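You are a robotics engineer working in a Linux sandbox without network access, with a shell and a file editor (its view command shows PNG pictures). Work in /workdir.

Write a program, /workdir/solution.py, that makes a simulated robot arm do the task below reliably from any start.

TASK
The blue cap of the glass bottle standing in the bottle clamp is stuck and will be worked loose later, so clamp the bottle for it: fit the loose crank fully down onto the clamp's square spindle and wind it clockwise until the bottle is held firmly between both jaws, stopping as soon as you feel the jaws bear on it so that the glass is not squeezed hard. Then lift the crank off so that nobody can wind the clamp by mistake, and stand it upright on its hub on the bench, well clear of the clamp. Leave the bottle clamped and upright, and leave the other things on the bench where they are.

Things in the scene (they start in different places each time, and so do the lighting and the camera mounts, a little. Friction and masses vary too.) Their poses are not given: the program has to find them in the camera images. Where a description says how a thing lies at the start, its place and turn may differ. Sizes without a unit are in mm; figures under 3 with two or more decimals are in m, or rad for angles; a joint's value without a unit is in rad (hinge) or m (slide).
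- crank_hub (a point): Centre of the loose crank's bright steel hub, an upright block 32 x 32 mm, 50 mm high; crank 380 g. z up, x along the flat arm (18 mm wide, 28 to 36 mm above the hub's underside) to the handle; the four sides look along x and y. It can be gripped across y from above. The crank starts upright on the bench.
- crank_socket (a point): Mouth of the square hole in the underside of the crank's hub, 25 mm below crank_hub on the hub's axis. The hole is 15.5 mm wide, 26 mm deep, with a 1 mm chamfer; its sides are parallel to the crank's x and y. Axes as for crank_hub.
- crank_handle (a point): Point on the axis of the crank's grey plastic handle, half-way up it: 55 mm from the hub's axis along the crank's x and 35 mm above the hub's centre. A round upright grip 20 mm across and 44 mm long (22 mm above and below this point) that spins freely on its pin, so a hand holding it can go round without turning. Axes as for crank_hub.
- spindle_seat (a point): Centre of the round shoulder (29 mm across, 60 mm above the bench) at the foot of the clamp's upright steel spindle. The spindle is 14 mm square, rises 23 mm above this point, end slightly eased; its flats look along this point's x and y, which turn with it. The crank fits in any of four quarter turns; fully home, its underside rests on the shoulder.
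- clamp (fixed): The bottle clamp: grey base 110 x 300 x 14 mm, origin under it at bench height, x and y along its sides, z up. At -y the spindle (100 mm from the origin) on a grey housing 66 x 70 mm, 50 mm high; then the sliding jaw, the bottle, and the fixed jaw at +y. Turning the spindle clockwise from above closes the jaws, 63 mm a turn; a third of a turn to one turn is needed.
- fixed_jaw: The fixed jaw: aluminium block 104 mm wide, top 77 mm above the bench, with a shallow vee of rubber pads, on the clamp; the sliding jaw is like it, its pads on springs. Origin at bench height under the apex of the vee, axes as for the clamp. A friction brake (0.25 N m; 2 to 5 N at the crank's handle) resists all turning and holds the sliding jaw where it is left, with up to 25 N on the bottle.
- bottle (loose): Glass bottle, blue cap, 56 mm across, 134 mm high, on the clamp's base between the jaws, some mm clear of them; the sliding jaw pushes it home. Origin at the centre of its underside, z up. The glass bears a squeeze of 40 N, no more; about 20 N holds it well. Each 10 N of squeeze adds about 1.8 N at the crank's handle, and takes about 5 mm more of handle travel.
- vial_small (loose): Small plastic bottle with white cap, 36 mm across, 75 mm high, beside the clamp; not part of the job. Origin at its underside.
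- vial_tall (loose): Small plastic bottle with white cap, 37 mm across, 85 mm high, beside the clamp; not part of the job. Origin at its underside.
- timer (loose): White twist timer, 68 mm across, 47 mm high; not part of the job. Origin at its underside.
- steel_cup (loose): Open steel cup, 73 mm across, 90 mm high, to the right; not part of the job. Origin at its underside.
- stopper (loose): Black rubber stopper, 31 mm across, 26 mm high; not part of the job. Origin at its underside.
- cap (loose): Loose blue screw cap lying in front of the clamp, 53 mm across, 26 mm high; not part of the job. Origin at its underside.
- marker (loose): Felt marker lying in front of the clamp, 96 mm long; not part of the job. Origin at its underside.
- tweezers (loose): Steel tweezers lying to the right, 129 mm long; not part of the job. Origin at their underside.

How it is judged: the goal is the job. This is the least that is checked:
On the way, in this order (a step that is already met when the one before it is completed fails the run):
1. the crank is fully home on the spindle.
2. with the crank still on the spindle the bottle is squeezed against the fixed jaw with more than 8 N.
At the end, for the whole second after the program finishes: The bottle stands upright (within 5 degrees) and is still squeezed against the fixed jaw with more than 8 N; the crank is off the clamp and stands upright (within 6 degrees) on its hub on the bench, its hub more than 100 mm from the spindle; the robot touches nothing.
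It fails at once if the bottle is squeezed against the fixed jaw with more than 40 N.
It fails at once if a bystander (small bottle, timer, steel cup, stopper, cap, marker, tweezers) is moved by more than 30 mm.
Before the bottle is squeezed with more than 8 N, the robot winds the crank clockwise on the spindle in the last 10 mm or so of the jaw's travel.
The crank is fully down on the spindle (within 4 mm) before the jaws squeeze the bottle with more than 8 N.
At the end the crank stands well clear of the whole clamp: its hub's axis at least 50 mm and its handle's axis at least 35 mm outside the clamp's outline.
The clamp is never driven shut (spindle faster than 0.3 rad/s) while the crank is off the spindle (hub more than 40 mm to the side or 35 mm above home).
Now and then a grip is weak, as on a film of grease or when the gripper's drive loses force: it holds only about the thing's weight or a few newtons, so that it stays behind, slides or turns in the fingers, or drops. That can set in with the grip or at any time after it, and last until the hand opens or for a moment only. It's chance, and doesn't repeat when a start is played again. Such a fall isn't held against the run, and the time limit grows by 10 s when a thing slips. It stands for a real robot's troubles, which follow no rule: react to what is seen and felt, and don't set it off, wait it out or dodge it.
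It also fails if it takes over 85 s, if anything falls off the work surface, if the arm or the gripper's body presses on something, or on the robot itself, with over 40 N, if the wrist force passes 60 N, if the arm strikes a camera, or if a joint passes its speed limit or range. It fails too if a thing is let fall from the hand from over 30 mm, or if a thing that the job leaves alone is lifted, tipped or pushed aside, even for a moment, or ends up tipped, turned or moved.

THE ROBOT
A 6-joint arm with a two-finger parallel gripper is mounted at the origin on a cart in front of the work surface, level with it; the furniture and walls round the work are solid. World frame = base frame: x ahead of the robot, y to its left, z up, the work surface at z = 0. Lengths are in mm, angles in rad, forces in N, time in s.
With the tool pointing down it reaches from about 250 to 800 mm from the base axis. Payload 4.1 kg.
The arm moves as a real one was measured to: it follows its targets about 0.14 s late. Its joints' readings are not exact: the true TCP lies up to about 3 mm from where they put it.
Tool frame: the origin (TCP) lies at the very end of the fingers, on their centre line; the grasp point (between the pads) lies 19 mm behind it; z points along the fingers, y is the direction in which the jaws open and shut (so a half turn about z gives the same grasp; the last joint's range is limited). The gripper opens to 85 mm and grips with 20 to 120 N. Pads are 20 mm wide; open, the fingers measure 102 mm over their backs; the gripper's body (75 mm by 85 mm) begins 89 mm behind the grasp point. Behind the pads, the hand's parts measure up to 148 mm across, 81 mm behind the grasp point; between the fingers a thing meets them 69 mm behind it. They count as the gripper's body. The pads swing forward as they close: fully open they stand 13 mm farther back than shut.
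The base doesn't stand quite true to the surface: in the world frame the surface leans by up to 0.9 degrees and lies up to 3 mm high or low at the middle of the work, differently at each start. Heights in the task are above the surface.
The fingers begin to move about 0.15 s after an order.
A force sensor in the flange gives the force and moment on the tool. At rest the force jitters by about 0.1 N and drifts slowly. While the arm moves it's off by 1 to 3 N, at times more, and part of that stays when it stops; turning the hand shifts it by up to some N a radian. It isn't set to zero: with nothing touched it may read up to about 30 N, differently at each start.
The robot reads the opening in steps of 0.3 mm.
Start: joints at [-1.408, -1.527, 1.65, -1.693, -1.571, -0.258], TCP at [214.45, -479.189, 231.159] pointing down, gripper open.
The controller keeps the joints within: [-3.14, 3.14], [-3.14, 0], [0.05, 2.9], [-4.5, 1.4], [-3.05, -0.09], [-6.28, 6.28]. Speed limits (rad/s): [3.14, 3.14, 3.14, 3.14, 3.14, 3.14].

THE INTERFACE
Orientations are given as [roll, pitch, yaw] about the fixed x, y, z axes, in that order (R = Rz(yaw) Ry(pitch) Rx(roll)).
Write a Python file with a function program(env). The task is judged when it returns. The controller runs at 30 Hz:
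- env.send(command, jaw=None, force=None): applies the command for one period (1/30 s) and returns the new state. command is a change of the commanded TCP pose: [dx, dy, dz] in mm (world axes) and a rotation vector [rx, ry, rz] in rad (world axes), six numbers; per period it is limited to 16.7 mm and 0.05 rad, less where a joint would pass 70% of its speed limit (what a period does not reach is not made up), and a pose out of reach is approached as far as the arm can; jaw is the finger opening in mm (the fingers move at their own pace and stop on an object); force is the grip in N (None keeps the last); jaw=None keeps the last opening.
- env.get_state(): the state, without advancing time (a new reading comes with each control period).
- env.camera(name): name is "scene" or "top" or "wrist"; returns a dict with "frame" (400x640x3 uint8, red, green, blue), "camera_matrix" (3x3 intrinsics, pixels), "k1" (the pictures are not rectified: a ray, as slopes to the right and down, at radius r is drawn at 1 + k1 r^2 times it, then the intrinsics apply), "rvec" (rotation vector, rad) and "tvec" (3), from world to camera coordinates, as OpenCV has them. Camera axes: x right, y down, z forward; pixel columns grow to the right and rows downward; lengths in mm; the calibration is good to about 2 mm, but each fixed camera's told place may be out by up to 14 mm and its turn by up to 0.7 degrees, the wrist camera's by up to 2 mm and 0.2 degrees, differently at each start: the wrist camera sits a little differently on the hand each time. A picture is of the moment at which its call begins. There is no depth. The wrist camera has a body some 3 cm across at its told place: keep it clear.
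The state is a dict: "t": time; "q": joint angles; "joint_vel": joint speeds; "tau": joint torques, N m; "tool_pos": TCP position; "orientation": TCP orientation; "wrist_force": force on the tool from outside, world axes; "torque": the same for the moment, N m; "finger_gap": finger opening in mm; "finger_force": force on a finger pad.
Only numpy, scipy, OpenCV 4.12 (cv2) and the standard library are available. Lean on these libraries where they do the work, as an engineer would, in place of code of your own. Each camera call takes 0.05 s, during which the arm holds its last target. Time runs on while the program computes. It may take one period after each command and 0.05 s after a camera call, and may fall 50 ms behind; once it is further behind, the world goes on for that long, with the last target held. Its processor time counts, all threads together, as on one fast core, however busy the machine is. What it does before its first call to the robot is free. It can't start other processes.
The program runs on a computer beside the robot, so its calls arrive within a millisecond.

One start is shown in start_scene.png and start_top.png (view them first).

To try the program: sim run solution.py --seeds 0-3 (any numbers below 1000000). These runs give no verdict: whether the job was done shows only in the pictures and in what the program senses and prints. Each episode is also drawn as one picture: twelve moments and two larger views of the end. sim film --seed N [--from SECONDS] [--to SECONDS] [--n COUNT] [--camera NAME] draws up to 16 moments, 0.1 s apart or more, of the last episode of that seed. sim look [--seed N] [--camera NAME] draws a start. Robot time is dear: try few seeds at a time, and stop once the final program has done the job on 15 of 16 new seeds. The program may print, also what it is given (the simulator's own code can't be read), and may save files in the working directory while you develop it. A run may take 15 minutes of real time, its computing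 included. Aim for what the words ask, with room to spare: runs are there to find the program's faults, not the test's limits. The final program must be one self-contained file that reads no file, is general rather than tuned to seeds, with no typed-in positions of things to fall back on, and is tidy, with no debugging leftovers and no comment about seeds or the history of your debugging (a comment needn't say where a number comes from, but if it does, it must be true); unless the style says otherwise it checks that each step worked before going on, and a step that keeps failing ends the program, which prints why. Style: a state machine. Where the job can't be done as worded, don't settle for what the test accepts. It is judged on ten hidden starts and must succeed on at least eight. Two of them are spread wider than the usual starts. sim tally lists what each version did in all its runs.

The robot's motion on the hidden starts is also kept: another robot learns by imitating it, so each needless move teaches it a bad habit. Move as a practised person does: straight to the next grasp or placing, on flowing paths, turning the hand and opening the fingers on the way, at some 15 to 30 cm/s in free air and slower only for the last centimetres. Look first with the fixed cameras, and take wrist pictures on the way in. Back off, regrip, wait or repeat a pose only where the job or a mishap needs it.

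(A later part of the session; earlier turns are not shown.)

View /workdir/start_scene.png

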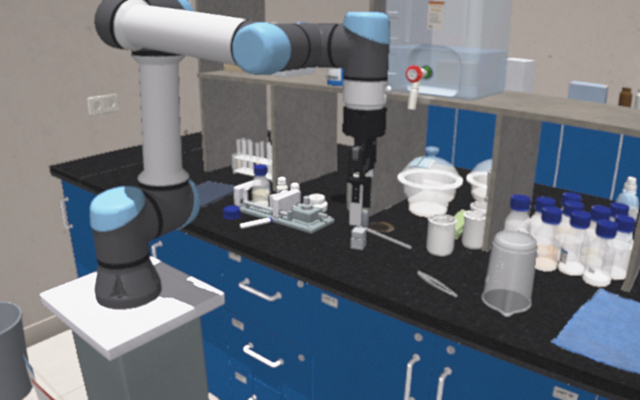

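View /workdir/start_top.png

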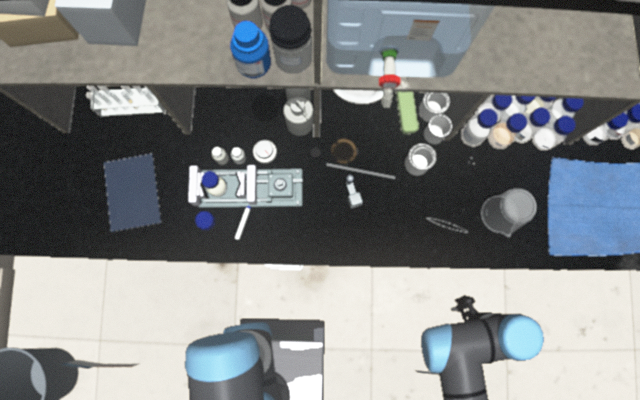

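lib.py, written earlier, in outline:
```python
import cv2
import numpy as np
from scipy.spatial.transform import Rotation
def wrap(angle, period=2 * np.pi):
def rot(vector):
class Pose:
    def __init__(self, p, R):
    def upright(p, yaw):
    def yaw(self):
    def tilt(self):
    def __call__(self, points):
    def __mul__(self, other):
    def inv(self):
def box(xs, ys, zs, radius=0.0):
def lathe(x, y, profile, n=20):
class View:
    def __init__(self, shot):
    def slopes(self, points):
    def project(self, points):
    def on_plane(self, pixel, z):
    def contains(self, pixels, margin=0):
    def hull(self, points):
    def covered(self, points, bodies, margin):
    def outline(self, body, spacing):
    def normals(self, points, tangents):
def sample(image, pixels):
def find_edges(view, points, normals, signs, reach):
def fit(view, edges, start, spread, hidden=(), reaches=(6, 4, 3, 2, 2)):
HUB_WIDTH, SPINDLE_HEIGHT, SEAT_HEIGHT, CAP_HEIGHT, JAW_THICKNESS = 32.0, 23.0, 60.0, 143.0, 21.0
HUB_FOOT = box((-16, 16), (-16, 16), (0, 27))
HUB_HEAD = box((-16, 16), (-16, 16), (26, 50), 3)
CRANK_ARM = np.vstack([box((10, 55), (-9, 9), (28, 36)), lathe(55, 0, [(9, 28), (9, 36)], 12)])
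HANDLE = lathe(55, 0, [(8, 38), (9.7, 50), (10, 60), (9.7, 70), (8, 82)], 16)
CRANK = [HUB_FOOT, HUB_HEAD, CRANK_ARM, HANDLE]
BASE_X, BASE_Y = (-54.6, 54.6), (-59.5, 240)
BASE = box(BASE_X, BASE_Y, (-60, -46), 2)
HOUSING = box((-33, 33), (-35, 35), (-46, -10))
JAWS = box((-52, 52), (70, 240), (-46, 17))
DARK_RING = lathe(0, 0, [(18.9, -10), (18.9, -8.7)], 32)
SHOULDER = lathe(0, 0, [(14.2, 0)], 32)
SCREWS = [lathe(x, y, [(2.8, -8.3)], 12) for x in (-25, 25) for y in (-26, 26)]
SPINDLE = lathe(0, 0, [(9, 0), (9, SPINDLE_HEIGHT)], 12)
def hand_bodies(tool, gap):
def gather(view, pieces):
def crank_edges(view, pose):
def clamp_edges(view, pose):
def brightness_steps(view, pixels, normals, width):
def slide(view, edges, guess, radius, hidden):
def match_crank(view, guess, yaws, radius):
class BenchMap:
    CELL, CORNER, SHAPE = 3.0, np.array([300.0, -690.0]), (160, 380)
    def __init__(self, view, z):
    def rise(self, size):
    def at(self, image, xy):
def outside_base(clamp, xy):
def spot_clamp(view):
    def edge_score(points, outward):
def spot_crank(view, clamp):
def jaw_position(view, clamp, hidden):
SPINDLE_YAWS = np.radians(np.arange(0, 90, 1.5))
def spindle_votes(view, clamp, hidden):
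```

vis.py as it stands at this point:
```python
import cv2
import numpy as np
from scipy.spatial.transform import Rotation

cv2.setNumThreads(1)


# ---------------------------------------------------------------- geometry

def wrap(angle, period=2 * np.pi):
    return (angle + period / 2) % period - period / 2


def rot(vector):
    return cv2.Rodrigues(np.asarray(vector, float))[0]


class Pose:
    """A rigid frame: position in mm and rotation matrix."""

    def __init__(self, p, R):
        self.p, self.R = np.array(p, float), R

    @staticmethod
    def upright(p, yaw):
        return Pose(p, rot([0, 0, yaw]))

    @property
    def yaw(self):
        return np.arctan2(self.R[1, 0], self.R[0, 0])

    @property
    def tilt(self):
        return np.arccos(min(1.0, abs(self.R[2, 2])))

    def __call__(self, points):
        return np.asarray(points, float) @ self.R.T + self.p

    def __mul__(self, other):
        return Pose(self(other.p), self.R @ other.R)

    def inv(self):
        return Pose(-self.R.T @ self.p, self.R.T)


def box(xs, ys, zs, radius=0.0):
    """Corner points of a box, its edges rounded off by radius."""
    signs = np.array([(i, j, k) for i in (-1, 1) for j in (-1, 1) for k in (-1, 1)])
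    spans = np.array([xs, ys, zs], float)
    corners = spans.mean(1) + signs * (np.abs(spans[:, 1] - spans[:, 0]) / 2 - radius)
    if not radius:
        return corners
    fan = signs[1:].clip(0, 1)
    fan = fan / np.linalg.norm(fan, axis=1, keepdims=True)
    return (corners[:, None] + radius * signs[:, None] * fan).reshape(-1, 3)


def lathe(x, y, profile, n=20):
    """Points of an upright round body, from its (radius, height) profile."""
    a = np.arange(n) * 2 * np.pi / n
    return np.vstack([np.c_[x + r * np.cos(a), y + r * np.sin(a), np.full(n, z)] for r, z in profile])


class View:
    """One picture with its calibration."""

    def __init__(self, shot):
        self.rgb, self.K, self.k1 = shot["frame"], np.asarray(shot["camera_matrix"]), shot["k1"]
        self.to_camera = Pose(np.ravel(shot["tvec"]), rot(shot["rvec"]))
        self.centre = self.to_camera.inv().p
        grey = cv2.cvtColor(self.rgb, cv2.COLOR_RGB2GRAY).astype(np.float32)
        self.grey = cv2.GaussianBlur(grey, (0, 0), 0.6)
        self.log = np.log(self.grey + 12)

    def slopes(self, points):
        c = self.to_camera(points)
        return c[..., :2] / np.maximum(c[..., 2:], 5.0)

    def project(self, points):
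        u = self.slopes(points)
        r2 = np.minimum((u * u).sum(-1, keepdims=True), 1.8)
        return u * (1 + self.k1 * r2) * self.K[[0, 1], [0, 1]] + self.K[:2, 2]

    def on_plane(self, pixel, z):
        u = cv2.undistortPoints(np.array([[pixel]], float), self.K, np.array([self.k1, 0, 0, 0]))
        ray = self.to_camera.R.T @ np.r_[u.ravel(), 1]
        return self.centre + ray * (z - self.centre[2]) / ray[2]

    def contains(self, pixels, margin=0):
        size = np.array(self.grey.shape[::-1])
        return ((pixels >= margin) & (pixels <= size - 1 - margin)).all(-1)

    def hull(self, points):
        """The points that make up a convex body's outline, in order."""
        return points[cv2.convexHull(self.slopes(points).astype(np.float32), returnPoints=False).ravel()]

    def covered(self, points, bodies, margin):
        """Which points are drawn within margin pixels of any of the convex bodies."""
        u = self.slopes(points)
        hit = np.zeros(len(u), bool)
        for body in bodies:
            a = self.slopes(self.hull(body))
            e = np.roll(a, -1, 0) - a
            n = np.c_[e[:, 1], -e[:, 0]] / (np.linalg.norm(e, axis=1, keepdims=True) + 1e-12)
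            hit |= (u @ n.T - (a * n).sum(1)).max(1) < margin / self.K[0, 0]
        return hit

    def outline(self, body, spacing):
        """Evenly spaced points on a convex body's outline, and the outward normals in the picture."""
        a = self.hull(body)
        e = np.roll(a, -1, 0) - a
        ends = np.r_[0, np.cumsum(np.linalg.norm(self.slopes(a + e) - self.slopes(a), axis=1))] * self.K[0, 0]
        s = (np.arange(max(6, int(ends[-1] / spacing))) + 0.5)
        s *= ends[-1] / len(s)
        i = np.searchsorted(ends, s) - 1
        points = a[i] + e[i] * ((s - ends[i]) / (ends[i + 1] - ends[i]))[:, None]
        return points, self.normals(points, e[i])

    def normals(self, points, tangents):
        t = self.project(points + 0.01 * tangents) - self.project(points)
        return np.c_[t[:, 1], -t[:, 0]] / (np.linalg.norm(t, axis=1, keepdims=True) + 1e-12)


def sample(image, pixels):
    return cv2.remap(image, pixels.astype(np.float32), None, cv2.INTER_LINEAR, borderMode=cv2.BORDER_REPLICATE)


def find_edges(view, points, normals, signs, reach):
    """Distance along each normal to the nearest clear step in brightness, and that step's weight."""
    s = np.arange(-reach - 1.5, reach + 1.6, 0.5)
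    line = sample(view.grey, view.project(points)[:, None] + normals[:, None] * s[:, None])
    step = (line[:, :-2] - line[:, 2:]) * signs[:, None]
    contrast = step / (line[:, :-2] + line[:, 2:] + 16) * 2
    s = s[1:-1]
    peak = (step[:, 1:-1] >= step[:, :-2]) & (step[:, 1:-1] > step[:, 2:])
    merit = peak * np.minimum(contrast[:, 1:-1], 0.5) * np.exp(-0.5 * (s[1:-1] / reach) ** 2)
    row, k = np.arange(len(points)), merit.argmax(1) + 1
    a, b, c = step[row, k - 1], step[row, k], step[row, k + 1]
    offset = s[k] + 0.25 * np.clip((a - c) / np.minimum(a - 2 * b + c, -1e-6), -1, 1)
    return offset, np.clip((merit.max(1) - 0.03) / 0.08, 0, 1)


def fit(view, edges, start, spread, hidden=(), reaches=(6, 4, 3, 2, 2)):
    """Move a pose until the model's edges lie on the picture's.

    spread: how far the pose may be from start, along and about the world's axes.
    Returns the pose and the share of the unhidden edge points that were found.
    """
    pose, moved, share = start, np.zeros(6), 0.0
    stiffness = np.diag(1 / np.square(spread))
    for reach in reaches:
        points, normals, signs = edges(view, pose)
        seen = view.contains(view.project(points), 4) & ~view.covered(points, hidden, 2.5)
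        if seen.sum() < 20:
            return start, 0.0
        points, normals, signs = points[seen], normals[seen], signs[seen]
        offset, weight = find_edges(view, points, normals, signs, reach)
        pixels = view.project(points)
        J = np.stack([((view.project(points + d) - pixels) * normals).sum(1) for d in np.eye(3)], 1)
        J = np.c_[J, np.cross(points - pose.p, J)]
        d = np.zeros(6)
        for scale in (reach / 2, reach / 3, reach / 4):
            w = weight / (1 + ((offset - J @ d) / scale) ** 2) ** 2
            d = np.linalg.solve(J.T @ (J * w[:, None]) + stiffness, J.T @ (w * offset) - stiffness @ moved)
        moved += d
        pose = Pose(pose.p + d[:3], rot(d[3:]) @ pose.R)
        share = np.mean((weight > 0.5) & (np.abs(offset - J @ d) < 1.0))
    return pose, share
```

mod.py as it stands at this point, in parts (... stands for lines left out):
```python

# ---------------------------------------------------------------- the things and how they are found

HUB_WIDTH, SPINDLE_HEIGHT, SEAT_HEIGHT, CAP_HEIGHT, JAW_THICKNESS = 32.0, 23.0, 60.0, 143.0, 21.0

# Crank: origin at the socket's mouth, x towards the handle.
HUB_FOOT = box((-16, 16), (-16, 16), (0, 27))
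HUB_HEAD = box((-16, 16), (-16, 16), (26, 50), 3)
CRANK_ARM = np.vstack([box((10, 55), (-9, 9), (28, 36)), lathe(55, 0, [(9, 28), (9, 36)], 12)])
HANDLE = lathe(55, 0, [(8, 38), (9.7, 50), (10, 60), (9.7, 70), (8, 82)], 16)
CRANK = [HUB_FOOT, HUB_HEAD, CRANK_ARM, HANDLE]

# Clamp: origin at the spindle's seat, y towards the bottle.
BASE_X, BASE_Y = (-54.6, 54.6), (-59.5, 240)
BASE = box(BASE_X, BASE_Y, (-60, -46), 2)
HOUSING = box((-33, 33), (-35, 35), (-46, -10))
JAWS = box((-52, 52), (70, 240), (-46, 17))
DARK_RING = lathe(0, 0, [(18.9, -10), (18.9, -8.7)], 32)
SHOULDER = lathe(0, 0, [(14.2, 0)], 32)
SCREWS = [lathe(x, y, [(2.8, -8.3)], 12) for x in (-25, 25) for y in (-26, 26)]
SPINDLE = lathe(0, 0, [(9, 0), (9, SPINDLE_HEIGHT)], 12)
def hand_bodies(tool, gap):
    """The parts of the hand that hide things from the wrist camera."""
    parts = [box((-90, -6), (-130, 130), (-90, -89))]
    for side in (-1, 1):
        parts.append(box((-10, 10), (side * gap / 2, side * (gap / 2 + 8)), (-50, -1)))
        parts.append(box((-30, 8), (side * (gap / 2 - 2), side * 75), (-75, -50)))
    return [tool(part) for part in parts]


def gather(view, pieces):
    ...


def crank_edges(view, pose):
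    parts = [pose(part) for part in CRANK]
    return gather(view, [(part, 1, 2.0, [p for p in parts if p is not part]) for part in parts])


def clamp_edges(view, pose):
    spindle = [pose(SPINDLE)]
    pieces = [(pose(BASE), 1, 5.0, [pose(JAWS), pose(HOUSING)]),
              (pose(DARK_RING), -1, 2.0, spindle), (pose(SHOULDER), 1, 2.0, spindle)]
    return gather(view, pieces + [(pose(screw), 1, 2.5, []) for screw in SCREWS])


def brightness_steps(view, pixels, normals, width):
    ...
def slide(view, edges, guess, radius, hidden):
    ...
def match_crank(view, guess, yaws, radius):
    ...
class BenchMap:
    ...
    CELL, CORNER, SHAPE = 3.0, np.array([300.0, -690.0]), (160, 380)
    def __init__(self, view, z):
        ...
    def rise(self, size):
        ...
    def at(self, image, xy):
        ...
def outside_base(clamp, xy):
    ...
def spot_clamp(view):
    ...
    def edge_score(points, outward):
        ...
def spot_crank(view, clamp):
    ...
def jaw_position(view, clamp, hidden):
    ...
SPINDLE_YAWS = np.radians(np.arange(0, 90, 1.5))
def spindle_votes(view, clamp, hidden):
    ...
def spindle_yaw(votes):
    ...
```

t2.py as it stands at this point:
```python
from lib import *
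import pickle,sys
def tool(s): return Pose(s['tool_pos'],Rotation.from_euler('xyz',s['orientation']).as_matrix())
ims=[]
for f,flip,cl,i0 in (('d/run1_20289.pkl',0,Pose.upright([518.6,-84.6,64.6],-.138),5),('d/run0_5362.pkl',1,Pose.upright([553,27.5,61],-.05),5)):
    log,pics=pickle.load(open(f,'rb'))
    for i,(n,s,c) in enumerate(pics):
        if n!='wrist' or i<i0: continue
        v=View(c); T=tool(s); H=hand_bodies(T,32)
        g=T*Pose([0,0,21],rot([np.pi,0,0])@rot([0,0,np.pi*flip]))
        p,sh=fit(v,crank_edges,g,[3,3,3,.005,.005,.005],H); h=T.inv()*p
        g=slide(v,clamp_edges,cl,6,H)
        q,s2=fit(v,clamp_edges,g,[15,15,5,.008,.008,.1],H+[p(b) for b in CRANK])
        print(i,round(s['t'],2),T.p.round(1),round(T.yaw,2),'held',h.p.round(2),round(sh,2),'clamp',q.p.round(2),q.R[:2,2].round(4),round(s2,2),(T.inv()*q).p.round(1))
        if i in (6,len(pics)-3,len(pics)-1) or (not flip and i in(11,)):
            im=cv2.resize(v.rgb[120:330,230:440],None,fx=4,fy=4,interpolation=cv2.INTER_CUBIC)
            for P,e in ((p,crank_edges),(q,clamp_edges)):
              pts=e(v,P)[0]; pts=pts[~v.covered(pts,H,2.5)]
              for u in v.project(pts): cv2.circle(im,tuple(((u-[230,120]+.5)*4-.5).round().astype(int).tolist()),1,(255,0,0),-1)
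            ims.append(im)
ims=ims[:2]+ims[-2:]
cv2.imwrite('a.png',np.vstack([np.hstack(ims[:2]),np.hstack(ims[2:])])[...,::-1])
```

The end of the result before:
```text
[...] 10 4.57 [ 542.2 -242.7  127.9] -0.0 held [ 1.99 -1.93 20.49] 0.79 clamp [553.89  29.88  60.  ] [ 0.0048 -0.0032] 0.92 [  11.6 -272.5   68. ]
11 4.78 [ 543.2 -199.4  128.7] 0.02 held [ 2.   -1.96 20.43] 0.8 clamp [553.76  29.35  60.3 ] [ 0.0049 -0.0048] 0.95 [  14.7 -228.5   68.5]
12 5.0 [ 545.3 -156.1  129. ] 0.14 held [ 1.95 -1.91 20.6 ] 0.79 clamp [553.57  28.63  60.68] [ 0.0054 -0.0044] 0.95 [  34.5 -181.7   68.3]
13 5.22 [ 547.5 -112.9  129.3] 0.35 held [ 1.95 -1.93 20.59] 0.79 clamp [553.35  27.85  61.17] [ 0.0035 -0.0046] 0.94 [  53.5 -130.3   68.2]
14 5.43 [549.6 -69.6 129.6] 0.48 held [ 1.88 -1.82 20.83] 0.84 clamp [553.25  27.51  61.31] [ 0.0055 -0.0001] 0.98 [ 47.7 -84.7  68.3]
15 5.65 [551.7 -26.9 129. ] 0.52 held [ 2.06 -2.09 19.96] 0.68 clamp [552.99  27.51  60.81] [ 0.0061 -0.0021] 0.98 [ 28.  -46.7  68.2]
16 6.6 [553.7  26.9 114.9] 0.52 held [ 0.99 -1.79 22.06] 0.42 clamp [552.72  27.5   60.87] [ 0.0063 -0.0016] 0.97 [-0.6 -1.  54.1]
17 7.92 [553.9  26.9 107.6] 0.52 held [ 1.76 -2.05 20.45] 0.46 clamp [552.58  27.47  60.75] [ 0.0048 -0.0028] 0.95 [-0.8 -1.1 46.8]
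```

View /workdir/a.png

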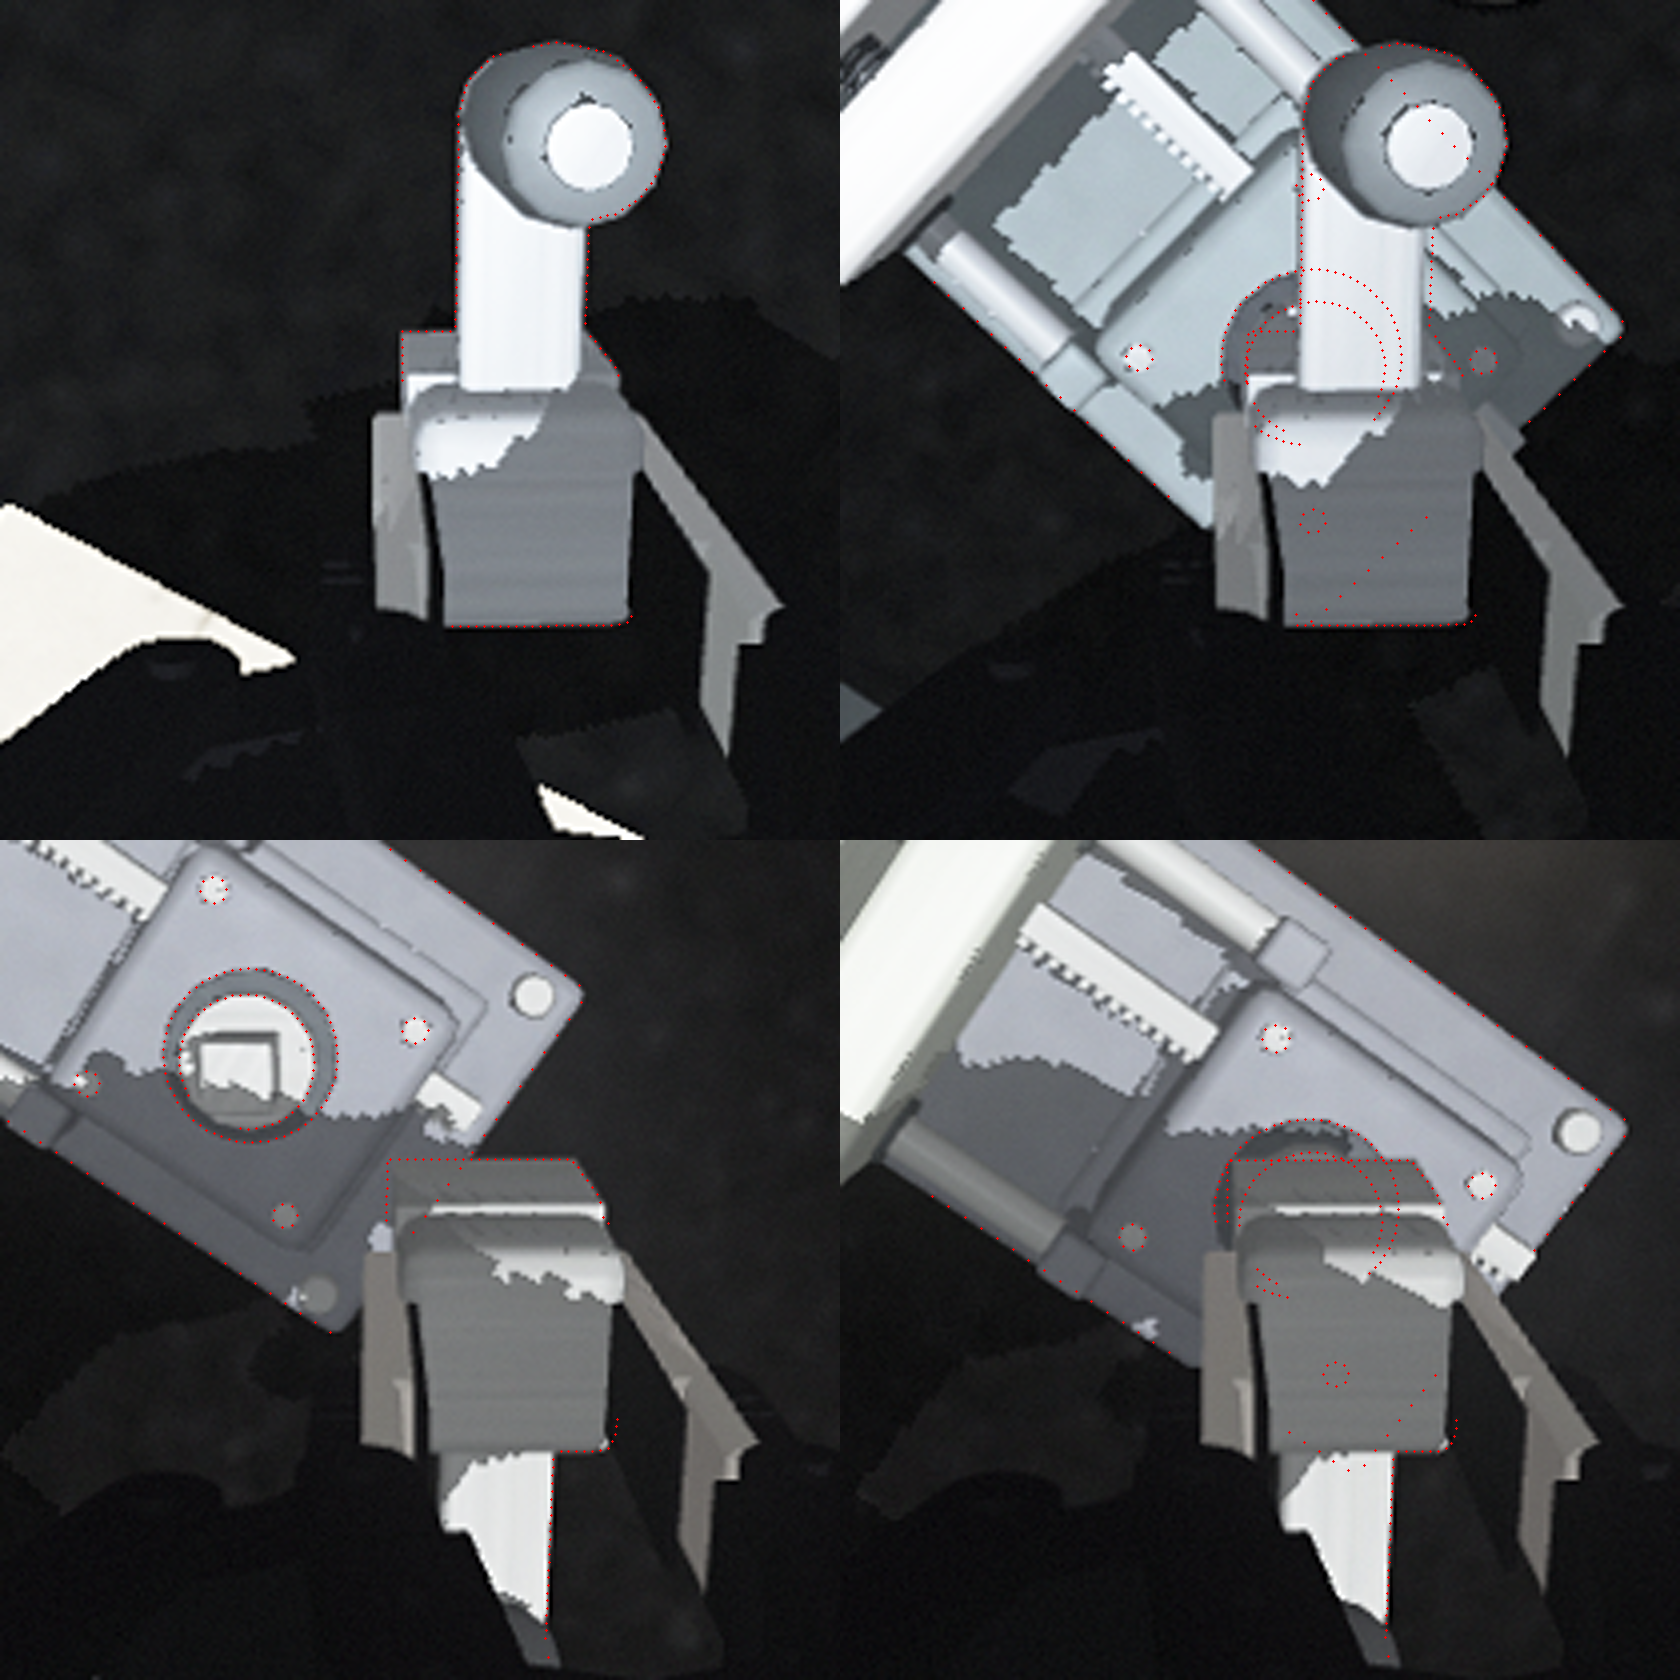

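```bash
cd /workdir; cat > t3.py <<'E'
from lib import *
import pickle,sys
def tool(s): return Pose(s['tool_pos'],Rotation.from_euler('xyz',s['orientation']).as_matrix())
log,pics=pickle.load(open('d/run0_5362.pkl','rb'))
for c,j,s in log:
    if 2.4<s['t']<4.3: print(round(s['t'],2),j,s['tool_pos'].round(1),s['wrist_force'].round(1),s['torque'].round(3),s['finger_gap'],round(s['finger_force'],1))
for i in range(5,18):
    n,s,c=pics[i];v=View(c); T=tool(s); H=hand_bodies(T,32)
    g=T*Pose([0,0,21],rot([np.pi,0,0])@rot([0,0,np.pi]))
    p,sh=fit(v,crank_edges,g,[3,3,3,.1,.1,.005],H); h=T.inv()*p
    print(i,h.p.round(2),cv2.Rodrigues(p.R@g.R.T)[0].ravel().round(3),round(sh,2))
cv2.imwrite('a.png',np.hstack([cv2.resize(pics[i][2]['frame'][170:340,290:440],None,fx=4,fy=4,interpolation=cv2.INTER_CUBIC) for i in (6,7,9)])[...,::-1])
E
python3 t3.py
```

View /workdir/a.png

```text
2.42 52 [ 540.8 -397.5   26.9] [ 3.9 -6.1 -5. ] [-0.005  0.05  -0.068] 52.11599999999999 0.0
2.45 52 [ 540.9 -397.6   25.4] [ 4.  -6.  -5.4] [-0.002  0.061 -0.069] 52.11599999999999 0.0
2.48 52 [ 540.9 -397.6   24.1] [ 3.9 -5.6 -5.8] [-0.003  0.068 -0.07 ] 52.11599999999999 0.0
2.52 0 [ 540.9 -397.6   23.2] [ 3.5 -5.7 -5. ] [ 0.005  0.066 -0.08 ] 52.11599999999999 0.0
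2.55 0 [ 540.9 -397.6   22.5] [ 3.9 -5.6 -5.4] [ 0.004  0.069 -0.07 ] 52.11599999999999 0.0
2.58 0 [ 540.9 -397.6   21.9] [ 4.  -5.4 -5.2] [-0.002  0.066 -0.07 ] 52.11599999999999 0.0
2.62 0 [ 541.  -397.6   21.5] [ 4.2 -5.6 -5. ] [ 0.003  0.064 -0.06 ] 52.11599999999999 0.0
2.65 0 [ 541.  -397.6   21.2] [ 3.9 -5.5 -5. ] [-0.003  0.069 -0.075] 50.568 0.0
2.68 0 [ 541.  -397.6   20.9] [ 4.1 -6.  -5.3] [-0.011  0.059 -0.072] 45.924 0.0
2.72 0 [ 541.  -397.6   20.7] [ 3.9 -5.6 -5.3] [ 0.003  0.065 -0.078] 41.022 0.0
2.75 0 [ 541.  -397.6   20.6] [ 4.  -5.8 -5.4] [-0.01   0.068 -0.065] 36.12 0.0
2.78 0 [ 541.1 -397.8   20.6] [ 1.2  5.5 14.6] [ 2.199  0.749 -0.13 ] 31.218 16.1
2.82 0 [ 541.3 -397.9   21.1] [ 1.9 -4.4  2.7] [ 0.573  0.574 -0.088] 27.864 91.2
2.85 0 [ 541.4 -398.    21.2] [ 3.4 -4.9  3.1] [ 0.274  0.263 -0.076] 27.864 91.1
2.88 0 [ 541.4 -398.    21.2] [ 2.8 -4.7  4.7] [ 0.355  0.331 -0.074] 27.864 91.3
2.92 0 [ 541.4 -398.    21.2] [ 3.  -4.5  4.8] [ 0.398  0.364 -0.071] 27.864 91.3
2.95 0 [ 541.4 -398.    21.2] [ 2.9 -4.6  4.8] [ 0.429  0.397 -0.072] 27.864 91.4
2.98 0 [ 541.4 -398.    21.2] [ 2.5 -4.4  5.1] [ 0.442  0.419 -0.083] 27.864 91.4
3.02 0 [ 541.4 -398.    21.2] [ 2.7 -4.3  5.2] [ 0.461  0.447 -0.065] 27.864 91.4
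3.05 0 [ 541.4 -398.    21.2] [ 2.6 -4.4  5.4] [ 0.486  0.458 -0.068] 27.864 91.4
3.08 0 [ 541.4 -398.    21.2] [ 2.8 -4.6  5.5] [ 0.492  0.475 -0.061] 27.864 91.4
3.12 0 [ 541.4 -398.    21.2] [ 2.6 -4.3  5.6] [ 0.505  0.482 -0.064] 27.864 91.4
3.15 0 [ 541.4 -398.    21.2] [ 2.6 -4.4  5.6] [ 0.505  0.489 -0.067] 27.864 91.4
3.18 0 [ 541.4 -398.    21.2] [ 2.5 -4.1  5.7] [ 0.515  0.492 -0.056] 27.864 91.4
3.22 0 [ 541.4 -398.    21.2] [ 2.5 -4.2  5.8] [ 0.524  0.502 -0.068] 27.864 91.4
3.25 0 [ 541.4 -398.    21.2] [ 2.7 -4.2  5.6] [ 0.532  0.506 -0.067] 27.864 91.4
3.28 0 [ 541.4 -398.    21.2] [ 2.4 -4.2  5.7] [ 0.523  0.493 -0.069] 27.864 91.4
3.37 0 [ 541.4 -398.    21.2] [ 2.4 -4.3  5.9] [ 0.517  0.5   -0.07 ] 27.864 91.4
3.4 0 [ 541.4 -398.    21.2] [ 3.6 -5.5  2.1] [ 0.145  0.15  -0.071] 27.864 91.2
3.43 0 [ 541.3 -397.9   21.4] [ 4.3 -6.2 -7. ] [-0.135 -0.091 -0.066] 27.864 90.2
3.47 0 [ 540.9 -397.6   21.8] [  3.9  -5.6 -10.4] [ 0.044  0.073 -0.076] 27.864 90.0
3.5 0 [ 540.7 -397.3   23.1] [  3.9  -5.3 -11.6] [ 0.035  0.093 -0.072] 27.864 90.0
3.53 0 [ 540.6 -397.2   25.5] [  2.8  -5.6 -11.4] [ 0.003  0.06  -0.071] 27.864 90.0
3.57 0 [ 540.6 -397.1   29.1] [  3.2  -6.4 -11.8] [-0.039  0.041 -0.072] 27.864 90.0
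3.6 0 [ 540.6 -396.9   33.7] [  4.1  -6.8 -11.9] [-0.103  0.039 -0.076] 27.864 90.0
3.63 0 [ 540.6 -396.3   39.2] [  4.2  -6.9 -11.4] [-0.158  0.043 -0.082] 27.864 90.0
3.67 0 [ 540.7 -395.1   45.4] [  3.4  -6.8 -10.5] [-0.223  0.036 -0.079] 27.864 90.0
3.7 0 [ 540.8 -393.1   52.1] [  3.7  -7.6 -10.9] [-0.236  0.052 -0.063] 27.864 90.0
3.78 0 [ 541.2 -385.4   68.5] [ 4.9 -4.3 -6.2] [ 0.171 -0.034 -0.084] 27.864 90.0
3.82 0 [ 541.3 -382.6   73.4] [ 5.  -7.  -9.7] [-0.225  0.017 -0.068] 27.864 90.0
3.85 0 [ 541.1 -378.9   78. ] [ 4.3 -7.2 -9.3] [-0.269  0.111 -0.074] 30.701999999999998 27.2
3.88 0 [ 541.1 -374.2   83.2] [ 3.6 -7.8 -8.3] [-0.264  0.112 -0.077] 30.701999999999998 25.1
3.92 0 [ 541.  -368.5   88.5] [  3.2  -6.3 -10.8] [-0.106 -0.037 -0.079] 27.09 97.5
4.0 0 [ 541.6 -352.9  101.6] [ 4.  -3.2 -7.9] [ 0.407 -0.01  -0.079] 27.09 97.6
4.03 0 [ 541.7 -348.1  105.3] [ 3.9 -5.7 -9.3] [-0.155  0.023 -0.071] 27.09 97.6
4.07 0 [ 541.6 -342.7  108.5] [ 4.3 -6.3 -9. ] [-0.261  0.075 -0.063] 27.09 97.6
4.1 0 [ 541.5 -336.4  111.6] [ 3.3 -7.1 -9.3] [-0.213  0.084 -0.068] 27.09 97.6
4.13 0 [ 541.6 -329.2  114.7] [ 4.2 -6.7 -8.6] [-0.144  0.056 -0.082] 27.09 97.6
4.22 0 [ 541.9 -310.9  120.6] [ 4.1 -3.8 -8.1] [ 0.499  0.005 -0.086] 27.09 97.6
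4.25 0 [ 541.9 -305.5  122.1] [ 3.7 -7.5 -8.9] [-0.106  0.055 -0.077] 27.09 97.6
4.28 0 [ 541.9 -299.8  123.2] [ 3.7 -6.9 -9.3] [-0.241  0.068 -0.069] 27.09 97.6
5 [-0.46 -1.03 20.32] [-0.001  0.016  0.001] 0.97
6 [-0.36 -1.04 20.25] [-0.001  0.015  0.001] 0.97
7 [ 1.78 -1.03 21.52] [-0.024 -0.011  0.001] 0.91
8 [ 1.7  -1.07 21.9 ] [-0.021 -0.013  0.001] 0.91
9 [ 1.74 -1.01 21.67] [-0.025 -0.011  0.001] 0.92
10 [ 1.73 -1.04 21.82] [-0.022 -0.013  0.   ] 0.91
11 [ 1.72 -1.05 21.85] [-0.022 -0.013  0.001] 0.91
12 [ 1.7  -1.04 21.86] [-0.02  -0.016  0.   ] 0.91
13 [ 1.73 -1.05 21.73] [-0.017 -0.019  0.   ] 0.89
14 [ 1.71 -1.01 21.77] [-0.015 -0.022  0.001] 0.91
15 [ 1.75 -1.04 21.62] [-0.014 -0.023  0.   ] 0.7
16 [ 1.57 -0.91 21.71] [-0.02 -0.02  0.  ] 0.56
17 [ 3.29 -0.84 21.08] [-0.001 -0.051  0.001] 0.61
```

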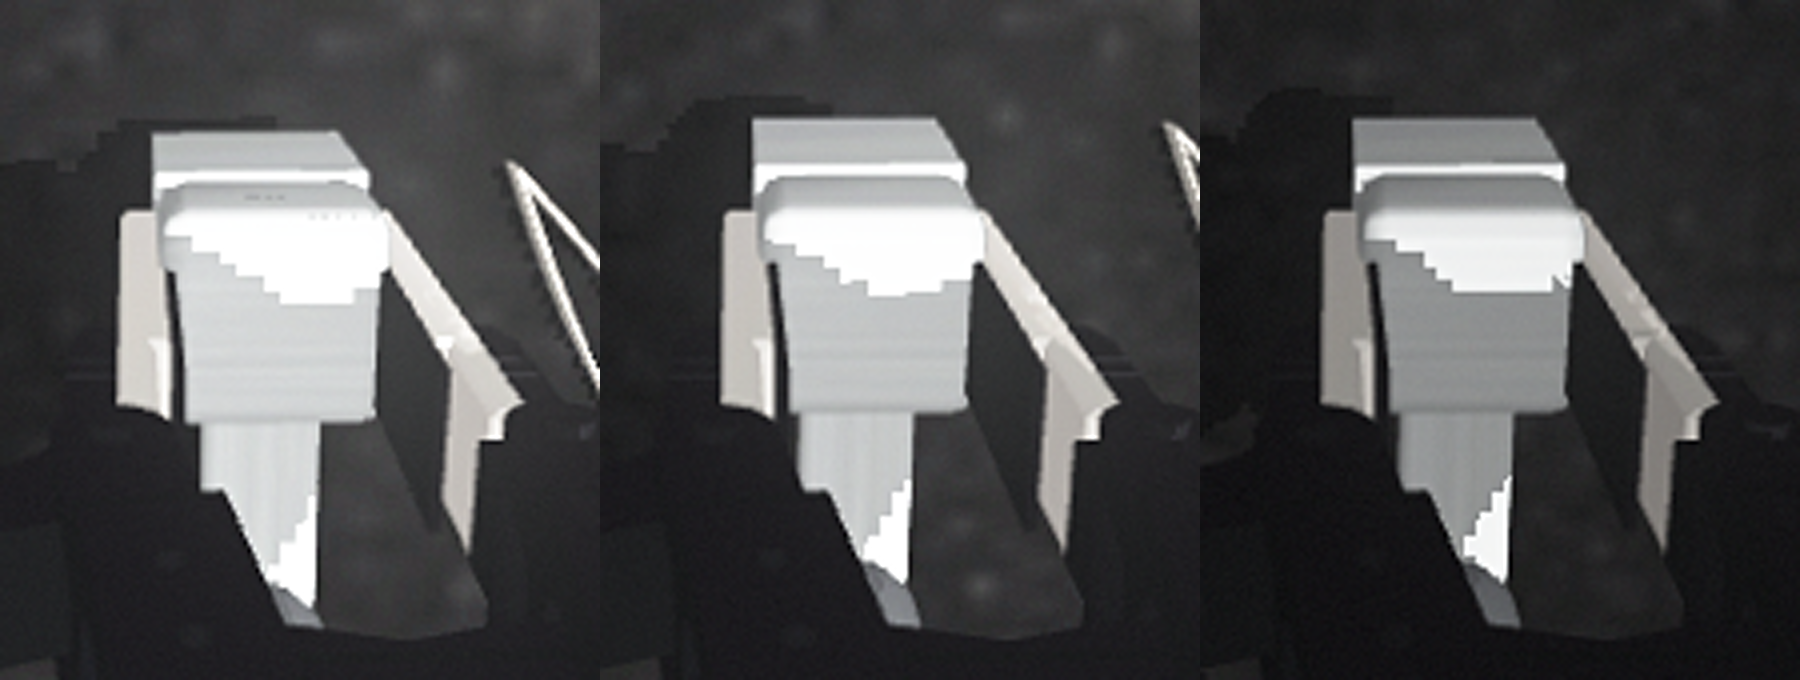

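```bash
cd /workdir; python3 - <<'E'
s=open('vis.py').read()
a=s.index('def find_edges')
s=s[:a]+'''def find_edges(view, points, normals, signs, reach):
    """Distance along each normal to the nearest clear step in brightness, and that step's weight.

    signs: +1 where the picture must darken along the normal, -1 where it must brighten, 0 for either.
    """
    s = np.arange(-reach - 1.5, reach + 1.6, 0.5)
    line = sample(view.grey, view.project(points)[:, None] + normals[:, None] * s[:, None])
    step = line[:, :-2] - line[:, 2:]
    step = np.where(signs[:, None] == 0, np.abs(step), step * signs[:, None])
    contrast = step / (line[:, :-2] + line[:, 2:] + 16) * 2
    s = s[1:-1]
    peak = (step[:, 1:-1] >= step[:, :-2]) & (step[:, 1:-1] > step[:, 2:])
    merit = peak * np.minimum(contrast[:, 1:-1], 0.5) * np.exp(-0.5 * (s[1:-1] / reach) ** 2)
    row, k = np.arange(len(points)), merit.argmax(1) + 1
    a, b, c = step[row, k - 1], step[row, k], step[row, k + 1]
    offset = s[k] + 0.25 * np.clip((a - c) / np.minimum(a - 2 * b + c, -1e-6), -1, 1)
    return offset, np.clip((merit.max(1) - 0.03) / 0.08, 0, 1)


def fit(view, edges, start, spread, hidden, reaches=(6, 4, 3, 2, 2), fewest=50):
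    """Move a pose until the model's edges lie on the picture's.

    spread: how far the pose may be from start, along and about its own axes.
    Returns the pose and the share of the unhidden edge points (counted as at least fewest) that were found.
    """
    pose, moved, share = start, np.zeros(6), 0.0
    stiffness = np.diag(1 / np.square(spread))
    for reach in reaches:
        points, normals, signs = edges(view, pose)
        seen = view.contains(view.project(points), 4) & ~view.covered(points, hidden, 2.0)
        if seen.sum() < 20:
            return start, 0.0
        points, normals, signs = points[seen], normals[seen], signs[seen]
        offset, weight = find_edges(view, points, normals, signs, reach)
        pixels = view.project(points)
        J = np.stack([((view.project(points + d) - pixels) * normals).sum(1) for d in np.eye(3)], 1)
        J = np.c_[J @ start.R, np.cross(points - pose.p, J) @ start.R]
        d = np.zeros(6)
        for scale in (reach / 2, reach / 3, reach / 4):
            w = weight / (1 + ((offset - J @ d) / scale) ** 2) ** 2
            d = np.linalg.solve(J.T @ (J * w[:, None]) + stiffness, J.T @ (w * offset) - stiffness @ moved)
        moved += d
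        pose = Pose(pose.p + start.R @ d[:3], rot(start.R @ d[3:]) @ pose.R)
        share = np.sum((weight > 0.5) & (np.abs(offset - J @ d) < 1.0)) / max(len(points), fewest)
    return pose, share
'''
open('vis.py','w').write(s)
s=open('mod.py').read()
s=s.replace('''def clamp_edges''','''def crank_edges_anywhere(view, pose):
    """The crank's edges before a background that may be darker or brighter, with the ledge on its hub."""
    foot, head, arm, handle = (pose(part) for part in CRANK)
    return gather(view, [(foot, 0, 2.0, [head, arm, handle]), (pose(HUB_LEDGE), 0, 2.0, [head, arm, handle]),
                         (head, 0, 2.0, [pose(HUB_LEDGE), handle]), (arm, 0, 2.0, [head, handle]),
                         (handle, 0, 2.0, [])])


def clamp_edges''').replace('HUB_HEAD =','HUB_LEDGE = box((-16, 16), (-16, 16), (26.9, 27))\nHUB_HEAD =')
s=s.replace('''        parts.append(box((-30, 8), (side * (gap / 2 - 2), side * 75), (-75, -50)))''','''        parts.append(box((-30, 8), (side * (gap / 2 + 2), side * 75), (-75, -50)))''')
open('mod.py','w').write(s)
E
cat vis.py mod.py > lib.py; cat > t3.py <<'E'
from lib import *
import pickle,sys
def tool(s): return Pose(s['tool_pos'],Rotation.from_euler('xyz',s['orientation']).as_matrix())
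ims=[]
for f,flip,y,n in (('d/run1_20289.pkl',0,.6,21),('d/run0_5362.pkl',1,-1,18)):
  log,pics=pickle.load(open(f,'rb'))
  for i in range(5,n):
    n,s,c=pics[i];v=View(c); T=tool(s); H=hand_bodies(T,32)
    g=T*Pose([0,y,20.5],rot([np.pi,0,0])@rot([0,0,np.pi*flip])); o=[]
    for e in (crank_edges,crank_edges_anywhere):
        p,sh=fit(v,e,g,[3,.3,3,.002,.05,.002],H); h=T.inv()*p
        o+=[h.p.round(2),round(cv2.Rodrigues(g.R.T@p.R)[0][1,0],3),round(sh,2)]
    print(i,*o)
    if (flip,i) in((0,6),(0,11),(0,14),(1,6),(1,9),(1,16)):
        im=cv2.resize(v.rgb[120:330,280:440],None,fx=4,fy=4,interpolation=cv2.INTER_CUBIC)
        pts=e(v,p)[0]; pts=pts[~v.covered(pts,H,2)]
        for u in v.project(pts): cv2.circle(im,tuple(((u-[280,120]+.5)*4-.5).round().astype(int).tolist()),1,(255,0,0),-1)
        ims.append(im)
cv2.imwrite('a.png',np.vstack([np.hstack(ims[:3]),np.hstack(ims[3:])])[...,::-1])
E
python3 t3.py
```

View /workdir/a.png

```text
5 [ 0.36  0.63 19.36] -0.008 0.9 [ 0.51  0.56 19.35] -0.011 0.82
6 [ 0.32  0.68 19.41] -0.007 0.91 [ 0.45  0.62 19.39] -0.01 0.81
7 [ 0.31  0.69 19.44] -0.006 0.91 [ 0.45  0.62 19.4 ] -0.01 0.82
8 [ 0.32  0.7  19.42] -0.006 0.91 [ 0.42  0.65 19.44] -0.01 0.81
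9 [ 0.3   0.73 19.49] -0.006 0.89 [ 0.42  0.65 19.46] -0.01 0.8
10 [ 0.02  0.84 19.92] -0.005 0.64 [ 0.46  0.58 19.41] -0.01 0.79
11 [ 0.23  0.83 19.56] -0.004 0.5 [ 1.07  0.51 19.15] -0.021 0.64
12 [-0.07  0.93 19.85] 0.002 0.42 [ 1.44  0.51 19.08] -0.024 0.56
13 [-0.83  0.57 20.  ] 0.015 0.46 [-0.21  0.48 19.67] 0.003 0.58
14 [-0.77  0.72 20.07] 0.017 0.44 [ 0.06  0.68 19.83] -0.002 0.62
15 [-0.56  0.66 19.65] 0.014 0.53 [-0.02  0.61 19.32] 0.002 0.65
16 [-0.57  0.69 19.49] 0.013 0.76 [-0.49  0.62 19.34] 0.01 0.74
17 [-0.51  0.68 19.67] 0.012 0.96 [-0.26  0.62 19.56] 0.005 0.8
18 [-0.52  0.69 19.63] 0.012 0.95 [-0.18  0.63 19.56] 0.004 0.78
19 [-0.29  0.67 19.71] 0.006 0.96 [-0.18  0.63 19.74] 0.002 0.79
20 [-0.35  0.69 19.62] 0.009 0.98 [-0.11  0.64 19.59] 0.003 0.79
5 [-0.54 -0.96 20.68] -0.013 0.8 [-0.51 -0.98 20.46] -0.012 0.71
6 [-0.42 -0.97 20.57] -0.012 0.8 [-0.42 -0.97 20.43] -0.009 0.71
7 [ 1.29 -1.03 24.22] 0.035 0.78 [ 1.92 -0.9  22.89] 0.108 0.58
8 [ 1.26 -1.02 24.38] 0.035 0.77 [ 1.15 -0.95 24.99] 0.044 0.7
9 [ 1.25 -1.01 24.42] 0.035 0.77 [ 1.18 -0.96 24.82] 0.044 0.7
10 [ 1.25 -1.03 24.43] 0.036 0.77 [ 1.17 -0.95 24.94] 0.045 0.69
11 [ 1.25 -1.03 24.49] 0.036 0.77 [ 1.19 -0.99 24.77] 0.044 0.69
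12 [ 1.25 -1.06 24.42] 0.035 0.77 [ 1.13 -0.97 25.04] 0.045 0.69
13 [ 1.24 -1.04 24.47] 0.036 0.76 [ 1.14 -0.95 25.1 ] 0.046 0.68
14 [ 1.25 -1.05 24.38] 0.035 0.76 [ 1.13 -0.98 25.01] 0.043 0.71
15 [ 1.27 -1.1  24.26] 0.034 0.59 [ 1.03 -0.9  25.5 ] 0.045 0.64
16 [ 1.17 -1.05 24.61] 0.036 0.49 [ 1.07 -0.92 25.46] 0.046 0.7
17 [ 2.81 -1.   23.69] 0.065 0.54 [ 1.01 -0.94 25.12] 0.041 0.71
```

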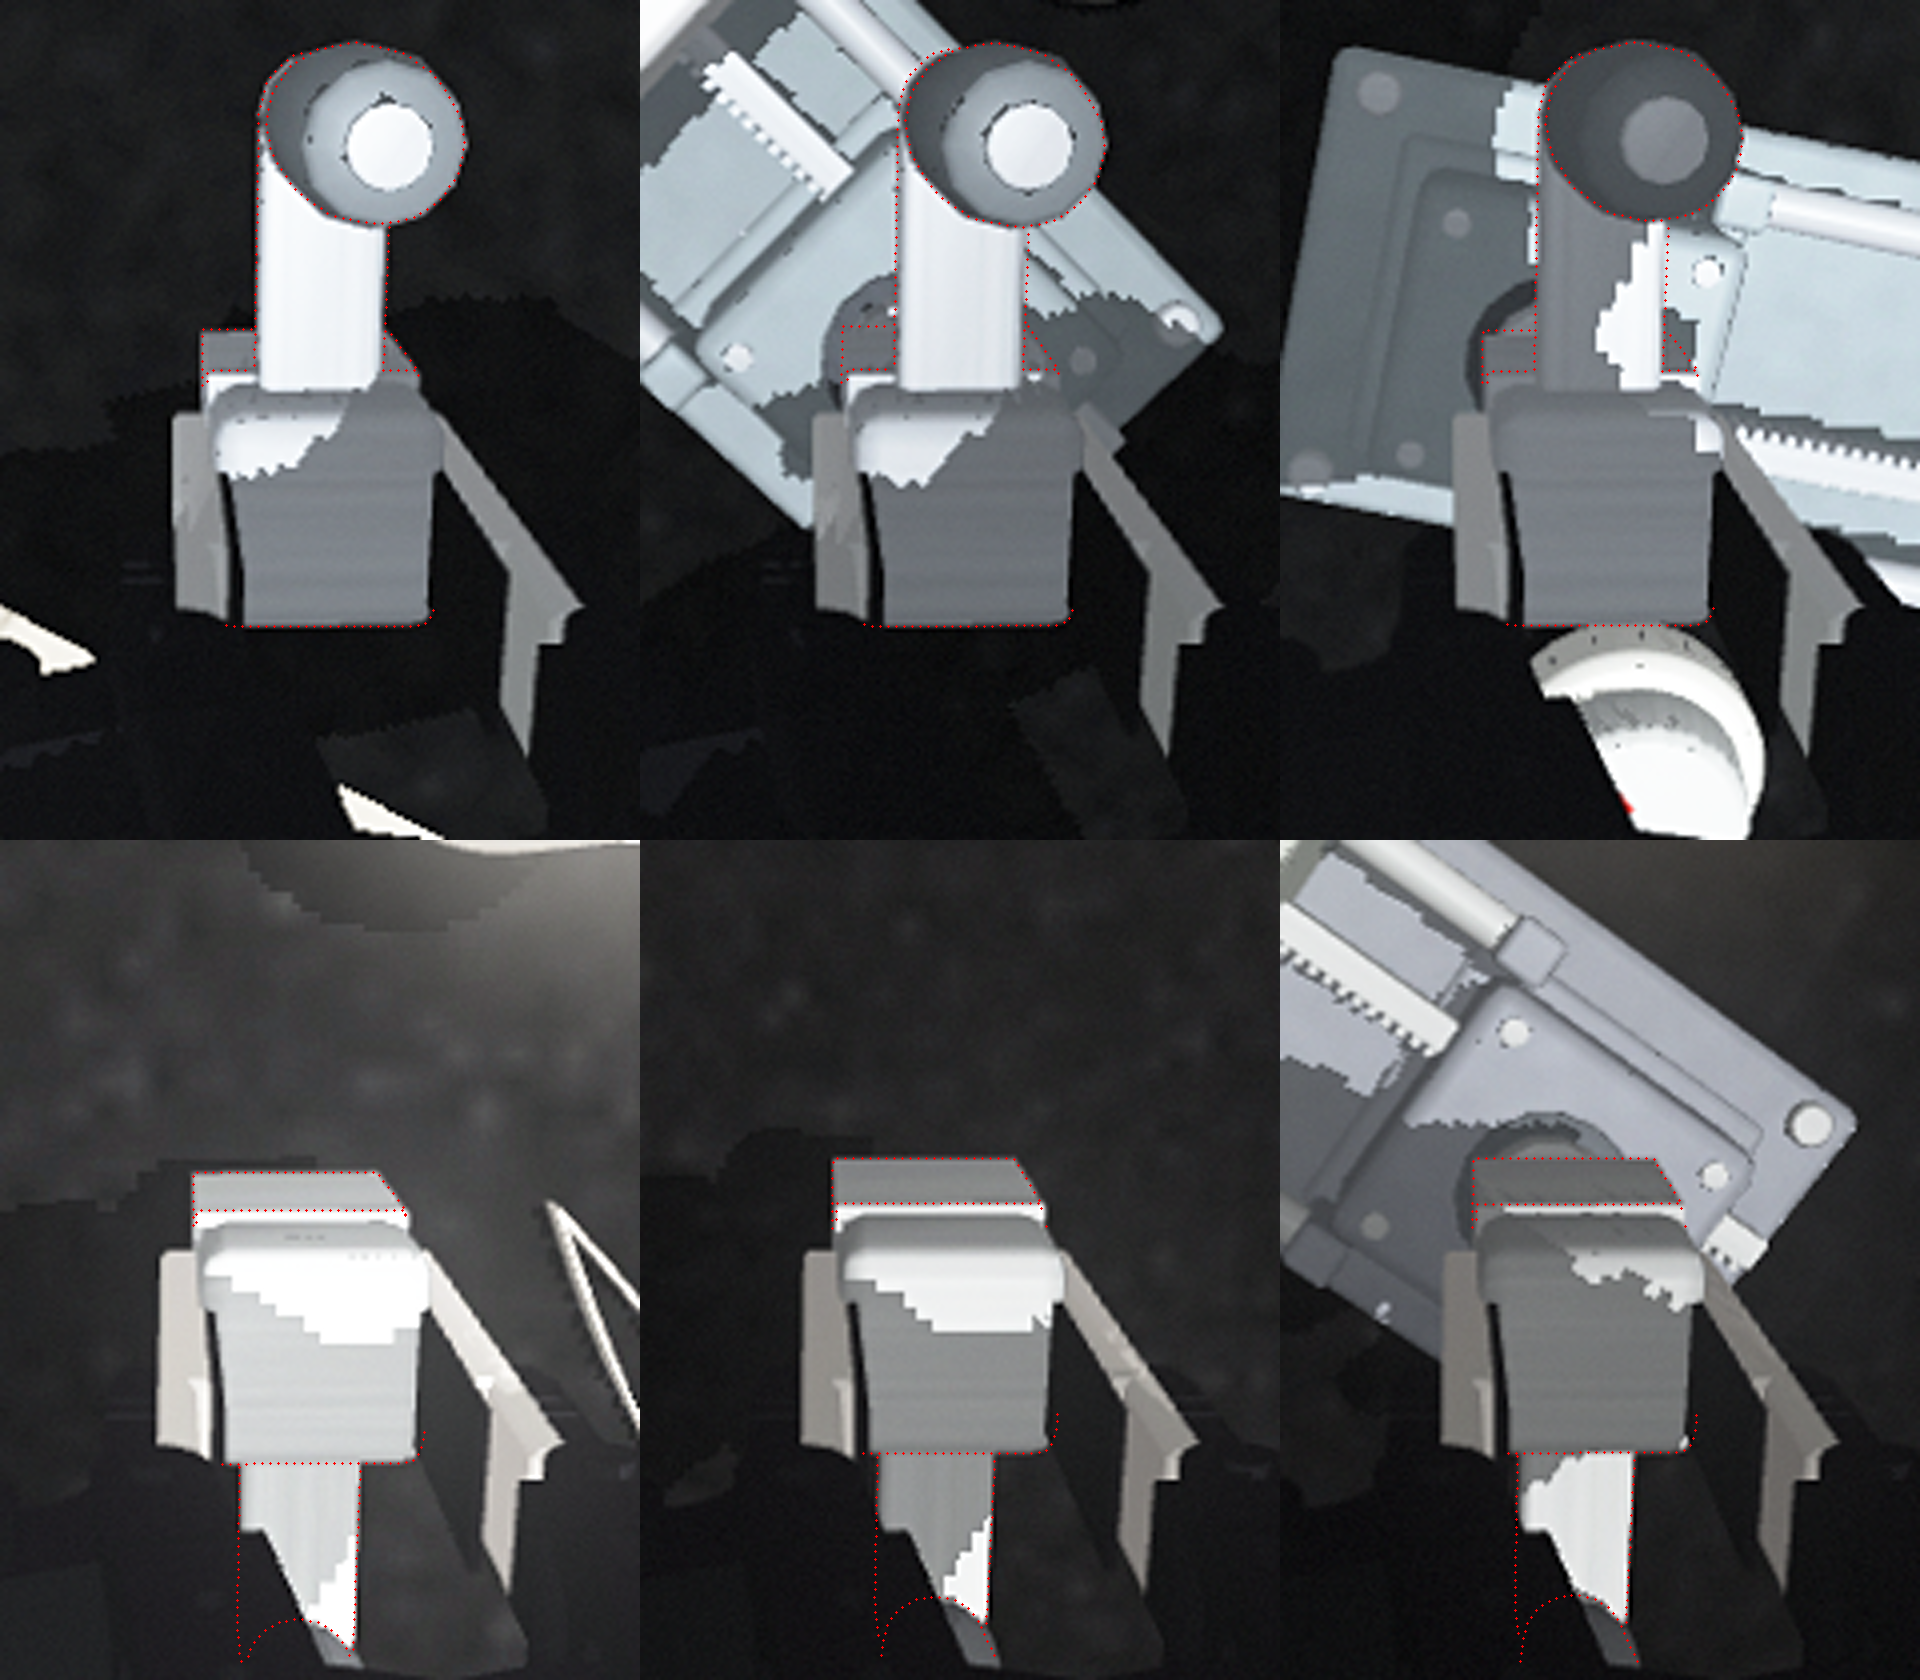

